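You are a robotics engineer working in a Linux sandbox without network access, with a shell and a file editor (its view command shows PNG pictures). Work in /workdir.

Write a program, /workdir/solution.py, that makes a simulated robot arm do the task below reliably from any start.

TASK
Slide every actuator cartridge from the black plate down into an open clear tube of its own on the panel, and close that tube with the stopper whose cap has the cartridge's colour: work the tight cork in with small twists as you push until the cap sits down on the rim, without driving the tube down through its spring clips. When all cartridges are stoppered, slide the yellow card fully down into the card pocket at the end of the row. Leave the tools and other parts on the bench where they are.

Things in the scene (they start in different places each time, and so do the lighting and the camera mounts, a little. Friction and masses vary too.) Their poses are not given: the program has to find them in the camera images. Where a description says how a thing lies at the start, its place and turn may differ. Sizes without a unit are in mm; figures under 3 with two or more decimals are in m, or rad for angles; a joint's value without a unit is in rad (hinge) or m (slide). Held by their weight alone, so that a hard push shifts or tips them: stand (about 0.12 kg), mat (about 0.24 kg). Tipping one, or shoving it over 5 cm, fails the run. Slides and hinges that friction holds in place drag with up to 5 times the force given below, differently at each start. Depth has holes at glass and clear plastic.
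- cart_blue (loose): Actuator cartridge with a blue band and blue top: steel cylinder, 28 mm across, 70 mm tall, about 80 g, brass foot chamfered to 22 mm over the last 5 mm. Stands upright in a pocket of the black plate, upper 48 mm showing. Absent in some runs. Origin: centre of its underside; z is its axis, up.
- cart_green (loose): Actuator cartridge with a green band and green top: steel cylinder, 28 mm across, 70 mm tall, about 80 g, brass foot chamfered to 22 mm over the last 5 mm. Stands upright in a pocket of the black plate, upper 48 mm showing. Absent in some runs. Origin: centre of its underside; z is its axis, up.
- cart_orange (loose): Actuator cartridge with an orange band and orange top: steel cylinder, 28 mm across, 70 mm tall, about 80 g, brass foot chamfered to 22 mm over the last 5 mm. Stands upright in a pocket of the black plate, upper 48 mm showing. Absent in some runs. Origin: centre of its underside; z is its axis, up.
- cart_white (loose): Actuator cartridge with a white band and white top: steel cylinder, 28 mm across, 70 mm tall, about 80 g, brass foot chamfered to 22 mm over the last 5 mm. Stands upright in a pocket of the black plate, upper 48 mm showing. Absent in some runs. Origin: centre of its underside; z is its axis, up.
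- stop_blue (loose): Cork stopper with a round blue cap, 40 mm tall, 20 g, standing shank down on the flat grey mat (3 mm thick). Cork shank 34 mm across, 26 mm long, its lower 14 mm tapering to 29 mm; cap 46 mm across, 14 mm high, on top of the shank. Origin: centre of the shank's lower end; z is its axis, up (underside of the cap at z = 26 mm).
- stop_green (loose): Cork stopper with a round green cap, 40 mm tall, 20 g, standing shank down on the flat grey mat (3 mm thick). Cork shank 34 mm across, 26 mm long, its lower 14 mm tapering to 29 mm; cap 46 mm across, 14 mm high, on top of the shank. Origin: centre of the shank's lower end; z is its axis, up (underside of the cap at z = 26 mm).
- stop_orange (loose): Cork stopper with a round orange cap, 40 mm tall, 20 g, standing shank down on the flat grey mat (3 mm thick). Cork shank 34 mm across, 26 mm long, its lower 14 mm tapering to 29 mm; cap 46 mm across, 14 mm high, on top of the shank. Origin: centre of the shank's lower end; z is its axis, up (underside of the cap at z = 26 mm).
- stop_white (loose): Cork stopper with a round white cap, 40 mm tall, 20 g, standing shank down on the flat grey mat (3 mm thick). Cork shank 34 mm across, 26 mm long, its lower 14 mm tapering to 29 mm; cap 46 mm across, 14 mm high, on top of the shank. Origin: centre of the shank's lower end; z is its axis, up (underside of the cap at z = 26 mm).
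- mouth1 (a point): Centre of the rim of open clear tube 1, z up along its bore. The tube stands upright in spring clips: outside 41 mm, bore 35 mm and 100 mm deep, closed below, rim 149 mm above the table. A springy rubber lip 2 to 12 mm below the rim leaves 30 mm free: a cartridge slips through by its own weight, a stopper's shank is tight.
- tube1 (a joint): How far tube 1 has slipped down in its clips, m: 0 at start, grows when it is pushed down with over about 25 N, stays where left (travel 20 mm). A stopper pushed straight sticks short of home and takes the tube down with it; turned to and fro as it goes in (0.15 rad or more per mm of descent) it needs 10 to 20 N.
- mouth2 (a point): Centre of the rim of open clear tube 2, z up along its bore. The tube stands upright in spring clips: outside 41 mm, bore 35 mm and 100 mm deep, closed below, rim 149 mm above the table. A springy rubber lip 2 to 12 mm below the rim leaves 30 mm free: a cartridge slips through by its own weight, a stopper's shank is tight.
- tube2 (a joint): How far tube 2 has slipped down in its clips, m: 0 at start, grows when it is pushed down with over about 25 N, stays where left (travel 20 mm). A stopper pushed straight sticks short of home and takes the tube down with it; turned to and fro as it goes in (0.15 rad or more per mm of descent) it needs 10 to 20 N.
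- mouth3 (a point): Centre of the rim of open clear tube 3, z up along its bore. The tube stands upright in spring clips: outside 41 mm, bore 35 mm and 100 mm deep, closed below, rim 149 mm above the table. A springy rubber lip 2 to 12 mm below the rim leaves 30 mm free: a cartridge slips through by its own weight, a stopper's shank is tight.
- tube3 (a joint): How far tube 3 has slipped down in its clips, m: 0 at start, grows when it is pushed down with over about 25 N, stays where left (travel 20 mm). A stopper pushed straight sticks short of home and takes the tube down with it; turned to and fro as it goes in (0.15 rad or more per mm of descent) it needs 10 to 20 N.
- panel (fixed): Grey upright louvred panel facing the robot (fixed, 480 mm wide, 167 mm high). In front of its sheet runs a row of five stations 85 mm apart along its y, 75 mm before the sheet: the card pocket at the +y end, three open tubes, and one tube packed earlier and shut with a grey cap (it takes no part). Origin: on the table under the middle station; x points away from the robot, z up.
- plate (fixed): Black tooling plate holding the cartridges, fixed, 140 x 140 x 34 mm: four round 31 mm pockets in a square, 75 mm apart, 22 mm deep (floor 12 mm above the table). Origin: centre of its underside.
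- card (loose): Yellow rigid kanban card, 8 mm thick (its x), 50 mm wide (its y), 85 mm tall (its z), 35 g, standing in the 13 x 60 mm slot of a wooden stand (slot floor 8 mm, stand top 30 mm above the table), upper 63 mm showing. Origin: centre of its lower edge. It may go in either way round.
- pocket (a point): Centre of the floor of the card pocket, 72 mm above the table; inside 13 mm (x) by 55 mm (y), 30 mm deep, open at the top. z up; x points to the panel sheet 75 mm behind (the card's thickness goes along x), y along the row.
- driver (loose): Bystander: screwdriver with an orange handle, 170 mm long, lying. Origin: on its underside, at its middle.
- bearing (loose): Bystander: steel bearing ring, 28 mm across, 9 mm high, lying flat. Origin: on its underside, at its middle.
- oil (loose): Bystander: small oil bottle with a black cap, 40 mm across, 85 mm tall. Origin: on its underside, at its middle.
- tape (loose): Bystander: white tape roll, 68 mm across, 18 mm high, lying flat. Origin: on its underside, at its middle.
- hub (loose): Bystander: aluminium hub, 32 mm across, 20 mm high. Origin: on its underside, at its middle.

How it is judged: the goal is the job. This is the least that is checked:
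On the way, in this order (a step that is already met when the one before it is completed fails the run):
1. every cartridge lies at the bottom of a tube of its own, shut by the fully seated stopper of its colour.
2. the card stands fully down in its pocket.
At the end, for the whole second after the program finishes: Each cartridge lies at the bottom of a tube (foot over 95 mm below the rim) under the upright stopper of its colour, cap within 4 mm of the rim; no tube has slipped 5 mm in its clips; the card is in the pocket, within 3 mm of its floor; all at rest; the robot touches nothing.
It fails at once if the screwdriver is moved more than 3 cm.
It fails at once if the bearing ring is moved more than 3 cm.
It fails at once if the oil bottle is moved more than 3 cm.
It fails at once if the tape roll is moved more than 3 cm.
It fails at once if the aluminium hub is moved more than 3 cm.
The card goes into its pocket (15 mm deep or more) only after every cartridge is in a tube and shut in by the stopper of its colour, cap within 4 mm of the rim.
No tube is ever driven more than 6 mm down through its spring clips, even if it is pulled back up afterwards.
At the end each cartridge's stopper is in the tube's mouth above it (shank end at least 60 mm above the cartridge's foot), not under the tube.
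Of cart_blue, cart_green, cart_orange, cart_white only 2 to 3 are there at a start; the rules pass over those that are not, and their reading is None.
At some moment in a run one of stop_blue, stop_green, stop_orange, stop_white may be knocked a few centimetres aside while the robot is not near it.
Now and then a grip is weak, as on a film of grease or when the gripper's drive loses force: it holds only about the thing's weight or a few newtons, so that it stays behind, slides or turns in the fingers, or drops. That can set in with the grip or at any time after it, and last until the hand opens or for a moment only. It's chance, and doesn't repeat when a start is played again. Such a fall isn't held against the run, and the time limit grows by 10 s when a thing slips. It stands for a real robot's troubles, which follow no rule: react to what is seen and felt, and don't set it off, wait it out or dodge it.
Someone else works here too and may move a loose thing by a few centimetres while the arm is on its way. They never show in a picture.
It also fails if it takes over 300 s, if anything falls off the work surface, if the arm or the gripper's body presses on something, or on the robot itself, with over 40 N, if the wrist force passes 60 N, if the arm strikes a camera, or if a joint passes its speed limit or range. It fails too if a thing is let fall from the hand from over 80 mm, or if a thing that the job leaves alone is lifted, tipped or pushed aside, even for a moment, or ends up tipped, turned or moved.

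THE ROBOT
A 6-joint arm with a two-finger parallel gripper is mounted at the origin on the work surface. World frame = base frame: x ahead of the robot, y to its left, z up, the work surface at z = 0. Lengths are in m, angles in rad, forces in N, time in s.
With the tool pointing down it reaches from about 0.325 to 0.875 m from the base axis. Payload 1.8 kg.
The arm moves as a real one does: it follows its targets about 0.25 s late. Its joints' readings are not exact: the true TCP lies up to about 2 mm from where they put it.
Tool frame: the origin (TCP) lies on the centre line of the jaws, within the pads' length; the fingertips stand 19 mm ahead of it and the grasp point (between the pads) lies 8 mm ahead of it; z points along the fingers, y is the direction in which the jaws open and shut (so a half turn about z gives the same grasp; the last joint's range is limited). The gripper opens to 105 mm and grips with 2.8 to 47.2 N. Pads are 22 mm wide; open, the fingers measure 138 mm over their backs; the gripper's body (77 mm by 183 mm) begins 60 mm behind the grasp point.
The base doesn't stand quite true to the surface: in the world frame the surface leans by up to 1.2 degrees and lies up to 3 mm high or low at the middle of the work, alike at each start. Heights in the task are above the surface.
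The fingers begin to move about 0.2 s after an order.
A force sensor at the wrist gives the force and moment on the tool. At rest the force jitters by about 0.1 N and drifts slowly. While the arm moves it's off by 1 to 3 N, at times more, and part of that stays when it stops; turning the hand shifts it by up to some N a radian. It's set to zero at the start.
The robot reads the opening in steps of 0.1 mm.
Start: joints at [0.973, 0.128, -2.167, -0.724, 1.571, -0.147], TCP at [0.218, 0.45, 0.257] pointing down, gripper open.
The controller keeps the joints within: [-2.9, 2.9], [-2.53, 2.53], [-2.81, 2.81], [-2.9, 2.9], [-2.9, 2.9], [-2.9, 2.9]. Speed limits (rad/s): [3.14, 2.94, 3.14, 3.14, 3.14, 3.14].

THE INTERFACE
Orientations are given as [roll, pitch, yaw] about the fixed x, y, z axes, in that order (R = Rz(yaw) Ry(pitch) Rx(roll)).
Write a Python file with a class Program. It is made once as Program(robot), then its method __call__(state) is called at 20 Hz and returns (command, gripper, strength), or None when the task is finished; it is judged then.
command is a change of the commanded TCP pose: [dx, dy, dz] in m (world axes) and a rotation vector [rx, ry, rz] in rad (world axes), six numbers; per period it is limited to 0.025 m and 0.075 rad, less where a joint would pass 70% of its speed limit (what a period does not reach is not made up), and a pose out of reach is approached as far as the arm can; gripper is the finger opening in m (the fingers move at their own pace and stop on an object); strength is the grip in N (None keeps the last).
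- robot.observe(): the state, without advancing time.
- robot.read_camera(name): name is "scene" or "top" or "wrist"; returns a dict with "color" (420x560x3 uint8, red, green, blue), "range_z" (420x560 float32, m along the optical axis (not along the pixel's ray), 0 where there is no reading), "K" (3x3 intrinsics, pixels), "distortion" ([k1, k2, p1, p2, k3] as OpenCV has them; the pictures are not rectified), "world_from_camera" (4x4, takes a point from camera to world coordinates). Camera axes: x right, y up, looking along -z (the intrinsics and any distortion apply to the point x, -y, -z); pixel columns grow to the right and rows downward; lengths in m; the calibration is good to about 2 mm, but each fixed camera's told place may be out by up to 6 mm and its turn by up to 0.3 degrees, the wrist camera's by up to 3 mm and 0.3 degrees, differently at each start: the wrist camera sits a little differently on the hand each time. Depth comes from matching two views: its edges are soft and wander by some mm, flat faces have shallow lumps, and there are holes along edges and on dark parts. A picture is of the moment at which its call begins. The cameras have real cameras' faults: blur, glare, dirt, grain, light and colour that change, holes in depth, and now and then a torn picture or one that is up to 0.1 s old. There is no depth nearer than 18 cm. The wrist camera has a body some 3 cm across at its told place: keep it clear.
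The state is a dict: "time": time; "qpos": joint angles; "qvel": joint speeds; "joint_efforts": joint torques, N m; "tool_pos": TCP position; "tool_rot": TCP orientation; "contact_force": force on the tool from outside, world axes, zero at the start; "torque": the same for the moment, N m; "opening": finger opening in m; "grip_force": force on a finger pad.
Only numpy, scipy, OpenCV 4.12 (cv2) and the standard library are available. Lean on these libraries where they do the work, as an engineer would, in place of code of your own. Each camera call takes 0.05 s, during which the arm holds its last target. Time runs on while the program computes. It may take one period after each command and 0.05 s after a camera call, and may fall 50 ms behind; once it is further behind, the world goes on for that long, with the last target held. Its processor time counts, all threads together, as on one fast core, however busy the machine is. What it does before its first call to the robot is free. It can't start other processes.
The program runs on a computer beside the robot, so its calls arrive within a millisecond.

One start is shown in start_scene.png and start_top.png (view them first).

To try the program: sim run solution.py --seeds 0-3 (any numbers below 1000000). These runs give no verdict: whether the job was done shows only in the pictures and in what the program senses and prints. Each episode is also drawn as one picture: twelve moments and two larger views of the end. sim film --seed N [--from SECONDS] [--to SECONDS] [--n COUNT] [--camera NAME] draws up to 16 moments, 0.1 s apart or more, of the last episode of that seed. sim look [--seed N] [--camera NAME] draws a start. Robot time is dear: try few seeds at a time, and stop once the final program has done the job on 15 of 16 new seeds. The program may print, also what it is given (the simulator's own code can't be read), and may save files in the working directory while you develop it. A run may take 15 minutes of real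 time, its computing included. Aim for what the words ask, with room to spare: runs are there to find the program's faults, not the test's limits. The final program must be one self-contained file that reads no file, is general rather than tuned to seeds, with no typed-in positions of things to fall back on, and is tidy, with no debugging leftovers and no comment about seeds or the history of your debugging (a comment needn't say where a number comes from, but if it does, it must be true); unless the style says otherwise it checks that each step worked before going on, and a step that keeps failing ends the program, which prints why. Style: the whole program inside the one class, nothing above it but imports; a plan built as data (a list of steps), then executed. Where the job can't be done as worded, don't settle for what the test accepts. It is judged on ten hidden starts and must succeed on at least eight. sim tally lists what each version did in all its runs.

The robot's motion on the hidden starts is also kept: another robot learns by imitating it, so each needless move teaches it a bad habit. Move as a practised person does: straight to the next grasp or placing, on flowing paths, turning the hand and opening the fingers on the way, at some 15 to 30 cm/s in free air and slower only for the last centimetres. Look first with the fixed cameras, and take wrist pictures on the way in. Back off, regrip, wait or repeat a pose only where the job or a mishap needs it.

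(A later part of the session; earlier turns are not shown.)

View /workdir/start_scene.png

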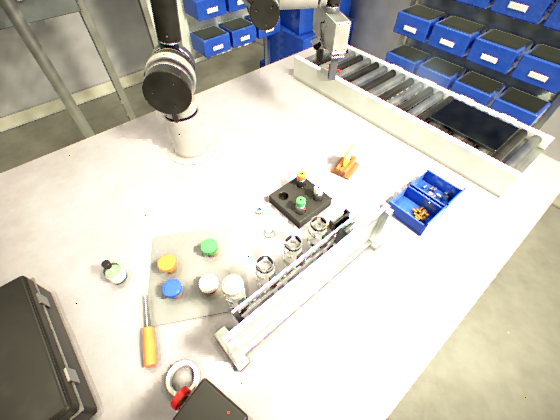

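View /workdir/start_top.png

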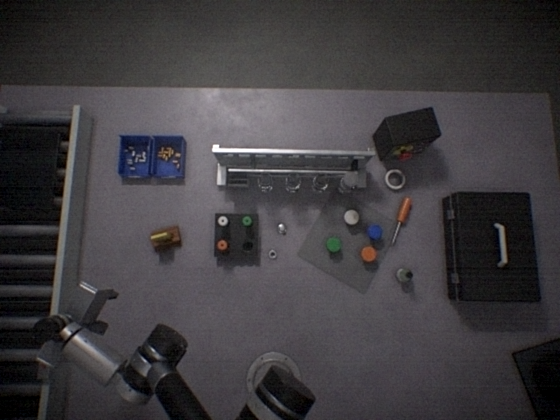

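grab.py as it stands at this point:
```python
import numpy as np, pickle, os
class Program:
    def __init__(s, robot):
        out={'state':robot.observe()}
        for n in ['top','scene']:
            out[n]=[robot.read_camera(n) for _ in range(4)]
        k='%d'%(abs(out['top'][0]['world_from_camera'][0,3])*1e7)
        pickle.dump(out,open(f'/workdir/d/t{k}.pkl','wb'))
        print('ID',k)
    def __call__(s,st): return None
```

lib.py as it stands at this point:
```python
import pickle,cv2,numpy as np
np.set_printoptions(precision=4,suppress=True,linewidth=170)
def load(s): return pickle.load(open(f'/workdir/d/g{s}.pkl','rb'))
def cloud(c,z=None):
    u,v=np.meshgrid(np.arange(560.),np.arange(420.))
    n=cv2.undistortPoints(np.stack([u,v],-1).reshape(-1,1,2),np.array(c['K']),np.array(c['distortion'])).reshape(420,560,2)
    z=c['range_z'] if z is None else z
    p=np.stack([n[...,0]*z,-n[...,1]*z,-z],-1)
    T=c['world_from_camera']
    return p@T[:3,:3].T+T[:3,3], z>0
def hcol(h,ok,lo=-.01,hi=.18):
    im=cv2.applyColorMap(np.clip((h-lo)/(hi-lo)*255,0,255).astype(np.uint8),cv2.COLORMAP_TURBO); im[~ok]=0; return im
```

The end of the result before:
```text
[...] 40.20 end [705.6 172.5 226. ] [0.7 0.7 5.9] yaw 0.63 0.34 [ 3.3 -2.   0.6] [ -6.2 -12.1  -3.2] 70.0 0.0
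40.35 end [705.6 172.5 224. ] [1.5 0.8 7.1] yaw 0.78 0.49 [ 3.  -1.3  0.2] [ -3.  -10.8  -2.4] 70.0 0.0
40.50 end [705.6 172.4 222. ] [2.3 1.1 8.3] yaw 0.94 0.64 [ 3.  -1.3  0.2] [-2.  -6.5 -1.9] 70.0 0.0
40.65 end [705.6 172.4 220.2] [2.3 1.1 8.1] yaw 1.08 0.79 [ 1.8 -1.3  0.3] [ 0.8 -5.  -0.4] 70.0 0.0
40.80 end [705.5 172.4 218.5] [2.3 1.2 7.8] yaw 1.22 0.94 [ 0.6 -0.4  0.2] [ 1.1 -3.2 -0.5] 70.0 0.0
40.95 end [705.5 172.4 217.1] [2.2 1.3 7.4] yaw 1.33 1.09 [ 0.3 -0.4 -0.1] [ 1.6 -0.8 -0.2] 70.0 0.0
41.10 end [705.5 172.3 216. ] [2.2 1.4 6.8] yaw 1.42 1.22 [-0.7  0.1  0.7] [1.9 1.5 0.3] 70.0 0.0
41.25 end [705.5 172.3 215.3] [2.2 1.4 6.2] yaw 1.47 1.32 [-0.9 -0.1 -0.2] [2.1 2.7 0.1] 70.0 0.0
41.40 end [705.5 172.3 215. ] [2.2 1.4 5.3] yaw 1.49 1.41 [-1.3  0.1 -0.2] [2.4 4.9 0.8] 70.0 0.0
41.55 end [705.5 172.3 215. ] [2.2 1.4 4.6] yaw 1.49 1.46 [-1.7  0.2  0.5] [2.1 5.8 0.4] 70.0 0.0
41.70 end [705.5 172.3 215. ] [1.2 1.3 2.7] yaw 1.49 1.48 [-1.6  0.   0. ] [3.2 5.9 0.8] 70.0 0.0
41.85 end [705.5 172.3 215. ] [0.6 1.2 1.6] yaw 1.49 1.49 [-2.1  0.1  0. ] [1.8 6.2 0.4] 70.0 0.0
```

```bash
cd /workdir; cat >> lib.py <<'E'
from scipy.spatial.transform import Rotation as Ro
def tab(P,w=(-.0105,-.017,.0053)):
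    n=np.array([-w[0],-w[1],1]);n/=np.linalg.norm(n); x=np.cross([0,1,0],n);x/=np.linalg.norm(x)
    return (P-[0,0,w[2]])@np.c_[x,np.cross(n,x),n]
E
python3 - <<'E'
from lib import *
log,pics,top=pickle.load(open('d/ex1.pkl','rb'))
D={t:(st,c) for t,st,c in pics}
ims=[]
for t in ['card','cart_hi','cart_lo','stop_hi','row_pre','row','after2','pocket0','pocket90']:
    P,ok=cloud(D[t][1]); P=tab(P); ims.append(hcol(P[...,2],ok))
cv2.imwrite('v0.png',np.vstack([np.hstack(ims[i*3:i*3+3]) for i in range(3)]))
cv2.imwrite('v1.png',np.vstack([cv2.resize(D[t][1]['color'][240:,100:490,::-1],None,fx=4,fy=4,interpolation=cv2.INTER_CUBIC) for t in ['stop_hi','cart_held']]))
for t,(st,c) in D.items():
    T=np.eye(4); T[:3,:3]=Ro.from_euler('xyz',st['tool_rot']).as_matrix(); T[:3,3]=st['tool_pos']
    H=np.linalg.inv(T)@c['world_from_camera']
    P,ok=cloud(c); P=tab(P); out=[]
    for h,r in [(.163,.023),(.043,.023),(.082,.014)]:
        m=ok&(abs(P[...,2]-h)<.007)
        n,l,s,_=cv2.connectedComponentsWithStats(m.astype(np.uint8))
        for i in range(1,n):
            if s[i,4]>600:
                Q=P[l==i]; (cx,cy),(a,b),_=cv2.minAreaRect((Q[:,:2]*1000).astype(np.float32))
                if abs(a-2000*r)<7 and abs(b-2000*r)<7: out.append(np.r_[Q[:,:2].mean(0)*1000,np.median(Q[:,2])*1000,a,b].round(1).tolist())
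    print(t,H[:3,3], out)
print(H)
E
```

View /workdir/v0.png

View /workdir/v1.png

```text
card [ 0.0832 -0.0042 -0.1351] []
cart_hi [ 0.0832 -0.0042 -0.1351] [[498.2, -86.3, 42.6, 47.4, 46.1], [519.3, 81.8, 83.1, 27.1, 27.3], [445.6, 76.1, 83.1, 28.0, 28.2], [440.0, 149.5, 83.7, 27.9, 28.0]]
cart_lo [ 0.0832 -0.0042 -0.1351] [[519.0, 81.6, 82.7, 27.8, 27.5], [446.1, 75.7, 82.7, 30.4, 27.6]]
cart_at [ 0.0832 -0.0042 -0.1351] []
cart_grip [ 0.0832 -0.0042 -0.1351] []
cart_held [ 0.0832 -0.0042 -0.1351] [[499.5, -87.2, 42.8, 47.9, 44.5], [428.6, -127.7, 42.6, 48.3, 47.1], [518.9, 82.5, 83.5, 27.3, 26.7], [439.8, 149.9, 84.0, 28.7, 27.6]]
row_pre [ 0.0832 -0.0042 -0.1351] [[692.3, 81.6, 163.9, 45.0, 45.4], [429.9, -129.7, 42.9, 51.4, 43.9]]
row [ 0.0832 -0.0042 -0.1351] [[693.5, 80.7, 163.8, 45.2, 46.2], [487.1, -213.2, 41.9, 50.0, 43.4]]
row_lo [ 0.0832 -0.0042 -0.1351] [[693.5, 80.2, 163.7, 45.8, 45.7]]
in [ 0.0832 -0.0042 -0.1351] []
rel [ 0.0832 -0.0042 -0.1351] []
after [ 0.0832 -0.0042 -0.1351] [[693.8, 80.6, 163.8, 44.4, 45.8], [486.5, -211.1, 42.0, 46.9, 39.7]]
stop_hi [ 0.0832 -0.0042 -0.1351] [[497.7, -89.6, 44.5, 45.2, 44.5], [428.0, -131.6, 44.1, 47.2, 45.2]]
stop_lo [ 0.0832 -0.0042 -0.1351] [[498.0, -90.4, 44.0, 44.7, 45.6], [481.6, -214.6, 43.0, 48.5, 46.4], [428.3, -132.2, 43.7, 46.8, 46.9]]
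stop_at [ 0.0832 -0.0042 -0.1351] []
stop_grip [ 0.0832 -0.0042 -0.1351] []
stop_held [ 0.0832 -0.0042 -0.1351] [[497.8, -89.4, 44.7, 44.8, 44.8], [371.2, -238.6, 43.6, 50.1, 45.3]]
stop_row [ 0.0832 -0.0042 -0.1351] [[694.0, 79.9, 163.7, 44.7, 44.9]]
seated [ 0.0832 -0.0042 -0.1351] []
after2 [ 0.0831 -0.0042 -0.1351] [[687.9, -2.4, 163.1, 46.9, 45.5], [694.9, 80.5, 163.8, 41.2, 46.1], [522.4, 79.8, 83.6, 29.9, 28.2]]
pocket0 [ 0.0832 -0.0042 -0.1351] [[694.0, 84.1, 162.3, 46.3, 45.8]]
pocket90 [ 0.0832 -0.0042 -0.1351] [[695.5, 84.5, 162.7, 46.0, 45.4]]
[[ 0.0002  0.9521  0.3057  0.0832]
 [ 1.     -0.0003  0.0002 -0.0042]
 [ 0.0002  0.3057 -0.9521 -0.1351]
 [ 0.      0.      0.      1.    ]]
```

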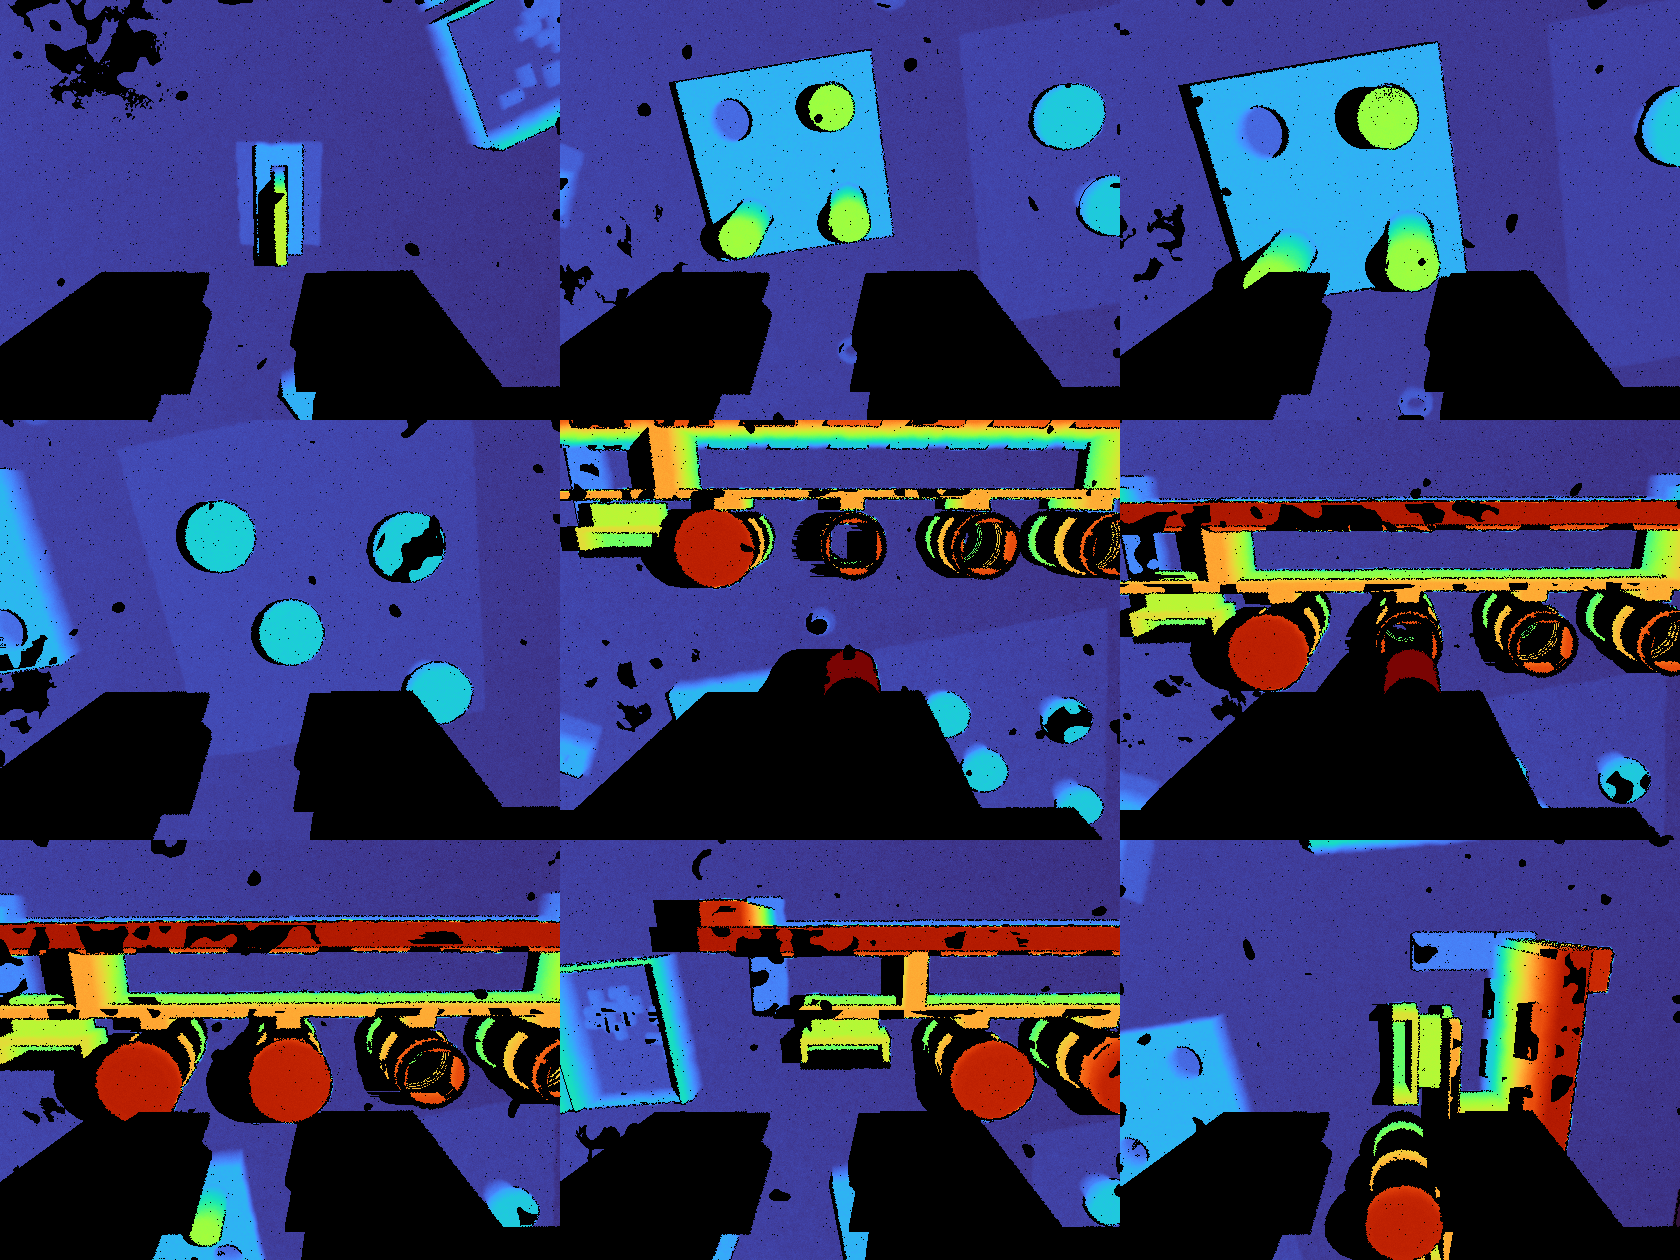

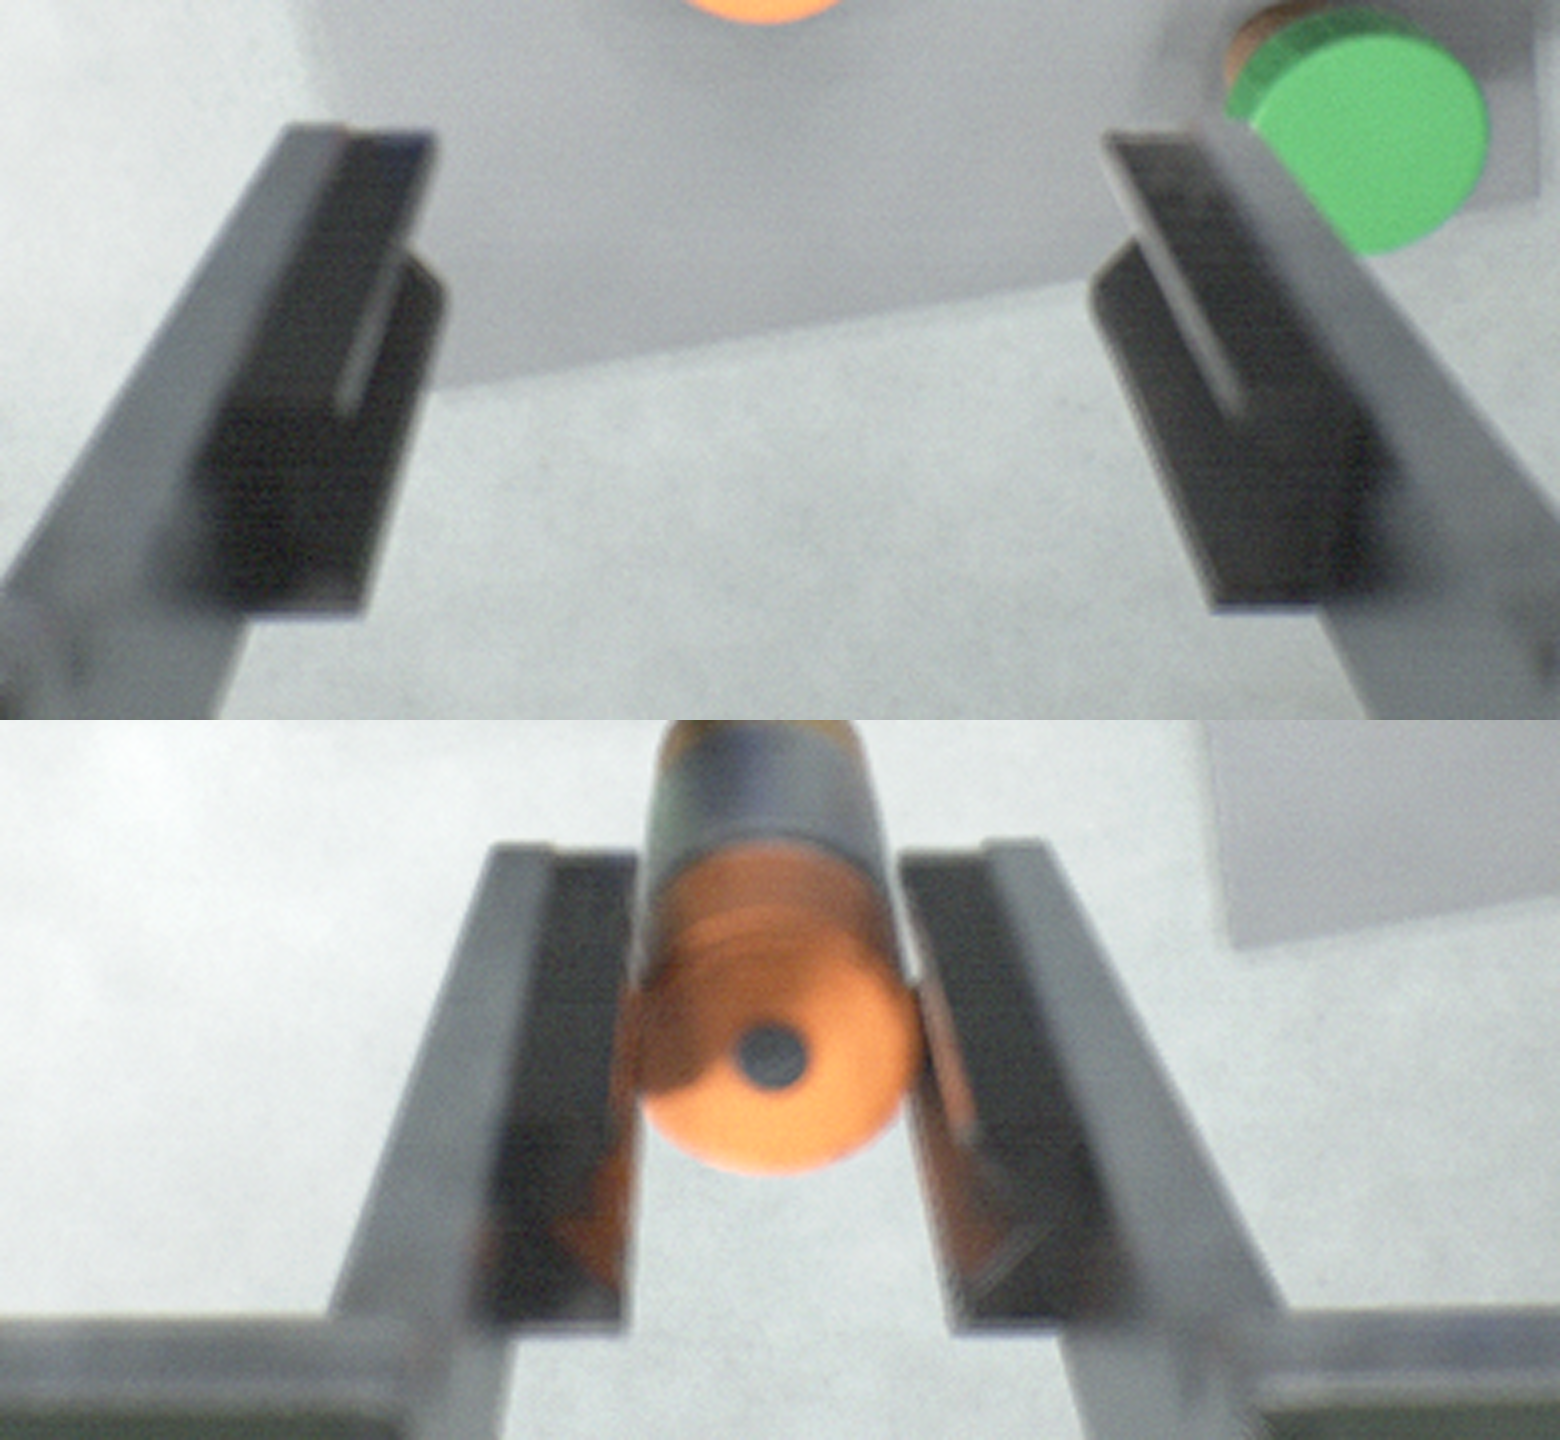

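```bash
cd /workdir; cat > grab2.py <<'E'
import numpy as np, pickle, os
class Program:
    def __init__(s, robot):
        s.r=robot; s.out={'state':robot.observe()}
        s.out['top']=[robot.read_camera('top') for _ in range(3)]
        s.out['scene']=[robot.read_camera('scene')]
        s.out['w0']=[(robot.observe(),robot.read_camera('wrist'))]; s.n=0
    def __call__(s,st):
        s.n+=1
        if s.n<=14: return [.012,-.008,0,0,0,0],.056,None
        if s.n<18:
            s.out.setdefault('w1',[]).append((st,s.r.read_camera('wrist'))); return [0.005,0,0,0,0,0],.056,None
        k='%d'%(abs(s.out['top'][0]['world_from_camera'][0,3])*1e7)
        pickle.dump(s.out,open(f'/workdir/d/t{k}.pkl','wb')); print('ID',k)
E
sim run grab2.py --seeds 12-27 > log; python3 - <<'E'
import re,os
from lib import *
t=open('/workdir/log').read()
for s,k in re.findall(r'seed (\d+):.*?ID (\d+)',t,re.S):
    os.rename(f'/workdir/d/t{k}.pkl',f'/workdir/d/g{s}.pkl')
rows=[]
for s in range(12,16):
    g=load(s); r=[]
    for k in ['w0','w1']:
        c=g[k][0][1]; im=c['color'][...,::-1].copy(); m=c['range_z']==0; im[m,2]=np.minimum(im[m,2].astype(int)+90,255); r.append(cv2.resize(im[200:],None,fx=1.6,fy=1.6))
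    rows.append(np.hstack(r))
cv2.imwrite('v.png',np.vstack(rows))
log,pics,top=pickle.load(open('d/ex1.pkl','rb'))
D={t:(st,c) for t,st,c in pics}
def toolray(st,c,u,v):
    T=np.eye(4); T[:3,:3]=Ro.from_euler('xyz',st['tool_rot']).as_matrix(); T[:3,3]=st['tool_pos']
    H=np.linalg.inv(T)@c['world_from_camera']
    n=cv2.undistortPoints(np.array([[[u,v]]],float),c['K'],np.array(c['distortion'])).ravel()
    return H[:3,3],H[:3,:3]@[n[0],-n[1],-1]
for t in ['stop_hi','after']:
    st,c=D[t]; ok=c['range_z']>0; print(t,st['opening'])
    for v in list(range(270,320,4))+list(range(320,400,10)):
        e=np.nonzero(np.diff(cv2.medianBlur(ok.astype(np.uint8),3)[v].astype(int))>0)[0]+.5
        g=cv2.GaussianBlur(c['color'].astype(float).mean(2),(0,0),.7)[v]; d=np.abs(np.gradient(g)); pk=[i for i in range(100,500) if d[i]>7 and d[i]>=d[i-1] and d[i]>d[i+1]]
        print(v,e,pk)
    print([ (u,np.nonzero(np.diff(ok[255:290,u].astype(int))<0)[0]+255.5) for u in range(150,420,12)])
E
```

View /workdir/v.png

```text
stop_hi 0.06996000000000001
270 [  6.5  46.5 406.5] [171, 412, 473]
274 [ 46.5 208.5 414.5 472.5] [169, 208, 375, 473]
278 [ 47.5 208.5 418.5] [167, 185, 208, 379, 403]
282 [ 47.5 207.5 420.5 470.5] [164, 184, 207, 381, 403, 405]
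286 [ 47.5 206.5 424.5 468.5] [161, 180, 182, 206, 383, 485]
290 [  9.5  43.5 205.5 427.5] [159, 177, 179, 205, 385, 407, 410]
294 [  4.5  41.5 203.5 431.5 463.5] [156, 175, 203, 384, 387, 410, 462]
298 [ 26.5 202.5 434.5 456.5] [154, 173, 176, 202, 390, 414, 457]
302 [ 26.5 202.5 436.5] [151, 173, 203, 380, 385, 392]
306 [ 29.5 206.5 440.5] [149, 170, 205, 377, 387, 394, 417, 441]
310 [ 28.5 210.5 443.5] [147, 167, 169, 199, 209, 373, 389, 396, 422, 444]
314 [210.5 446.5] [144, 165, 198, 211, 372, 391, 398, 422, 447]
318 [211.5 449.5] [142, 165, 190, 197, 210, 373, 393, 400, 424, 450]
320 [210.5 451.5] [140, 163, 190, 196, 210, 374, 394, 401, 429, 453]
330 [  1.5 207.5 458.5] [134, 159, 186, 193, 207, 378, 399, 406, 432, 459]
340 [  4.5 205.5 467.5] [128, 152, 183, 190, 204, 382, 404, 411, 441, 468]
350 [202.5 474.5] [122, 150, 201, 386, 447, 476]
360 [199.5 481.5] [115, 147, 198, 389, 483]
370 [196.5 489.5] [109, 196, 394, 491]
380 [193.5 497.5] [103, 193, 398, 497, 499]
390 [190.5] [192, 401]
[(150, array([271.5])), (162, array([271.5])), (174, array([270.5])), (186, array([271.5])), (198, array([272.5])), (210, array([], dtype=float64)), (222, array([266.5])), (234, array([], dtype=float64)), (246, array([], dtype=float64)), (258, array([], dtype=float64)), (270, array([], dtype=float64)), (282, array([261.5])), (294, array([], dtype=float64)), (306, array([285.5])), (318, array([272.5])), (330, array([272.5])), (342, array([270.5])), (354, array([270.5])), (366, array([270.5])), (378, array([270.5])), (390, array([270.5])), (402, array([262.5])), (414, array([273.5]))]
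after 0.05004
270 [  3.5  64.5 108.5 173.5 374.5 381.5 387.5 466.5] [168, 173, 195, 210, 238, 241, 247, 249, 262, 264, 271, 275, 372, 390]
274 [ 28.5  51.5  64.5 114.5 232.5 390.5] [170, 193, 232, 241, 264, 268, 272, 351, 391]
278 [ 38.5  53.5 120.5 233.5 393.5] [165, 191, 209, 232, 243, 264, 269, 352, 355, 375, 393]
282 [ 40.5  52.5 133.5 231.5 252.5 395.5] [189, 207, 232, 248, 262, 354, 357, 398]
286 [231.5 398.5 463.5] [187, 206, 232, 358, 380, 399]
290 [230.5 401.5] [185, 204, 230, 353, 357, 360, 381, 402]
294 [229.5 403.5] [184, 204, 229, 313, 355, 361, 384, 404]
298 [228.5 406.5 538.5] [181, 200, 228, 234, 309, 356, 363, 387, 407]
302 [228.5 409.5 536.5] [179, 199, 226, 355, 358, 365, 389, 410]
306 [ 72.5 229.5 411.5] [169, 177, 199, 352, 360, 366, 391, 412]
310 [232.5 414.5] [197, 221, 235, 241, 349, 361, 368, 393]
314 [233.5 237.5 416.5] [127, 173, 196, 221, 227, 235, 241, 349, 362, 370, 395]
318 [234.5 419.5] [121, 127, 170, 196, 220, 226, 236, 240, 349, 364, 371, 397]
320 [234.5 420.5] [121, 170, 194, 225, 236, 240, 267, 350, 365, 372, 397, 428]
330 [ 28.5 232.5 427.5] [110, 165, 190, 218, 222, 240, 269, 354, 368, 376, 402, 404]
340 [230.5 433.5 453.5] [103, 145, 152, 188, 215, 242, 271, 275, 358, 360, 372, 379, 408, 436, 489]
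350 [228.5 452.5] [100, 185, 244, 276, 360, 363, 412, 498]
360 [226.5 446.5] [103, 120, 125, 150, 181, 246, 276, 362, 416, 488]
370 [225.5 452.5 486.5 537.5] [107, 123, 145, 177, 225, 228, 249, 278, 366, 422, 461, 485]
380 [223.5 460.5 490.5 535.5] [110, 130, 135, 140, 222, 278, 368, 468, 490]
390 [221.5] [284, 371]
[(150, array([279.5])), (162, array([271.5])), (174, array([265.5, 271.5])), (186, array([271.5])), (198, array([271.5])), (210, array([271.5])), (222, array([269.5, 272.5])), (234, array([], dtype=float64)), (246, array([], dtype=float64)), (258, array([283.5])), (270, array([286.5])), (282, array([263.5, 272.5])), (294, array([263.5, 272.5])), (306, array([270.5])), (318, array([270.5])), (330, array([270.5])), (342, array([270.5])), (354, array([270.5])), (366, array([270.5])), (378, array([269.5])), (390, array([272.5])), (402, array([], dtype=float64)), (414, array([259.5]))]
```

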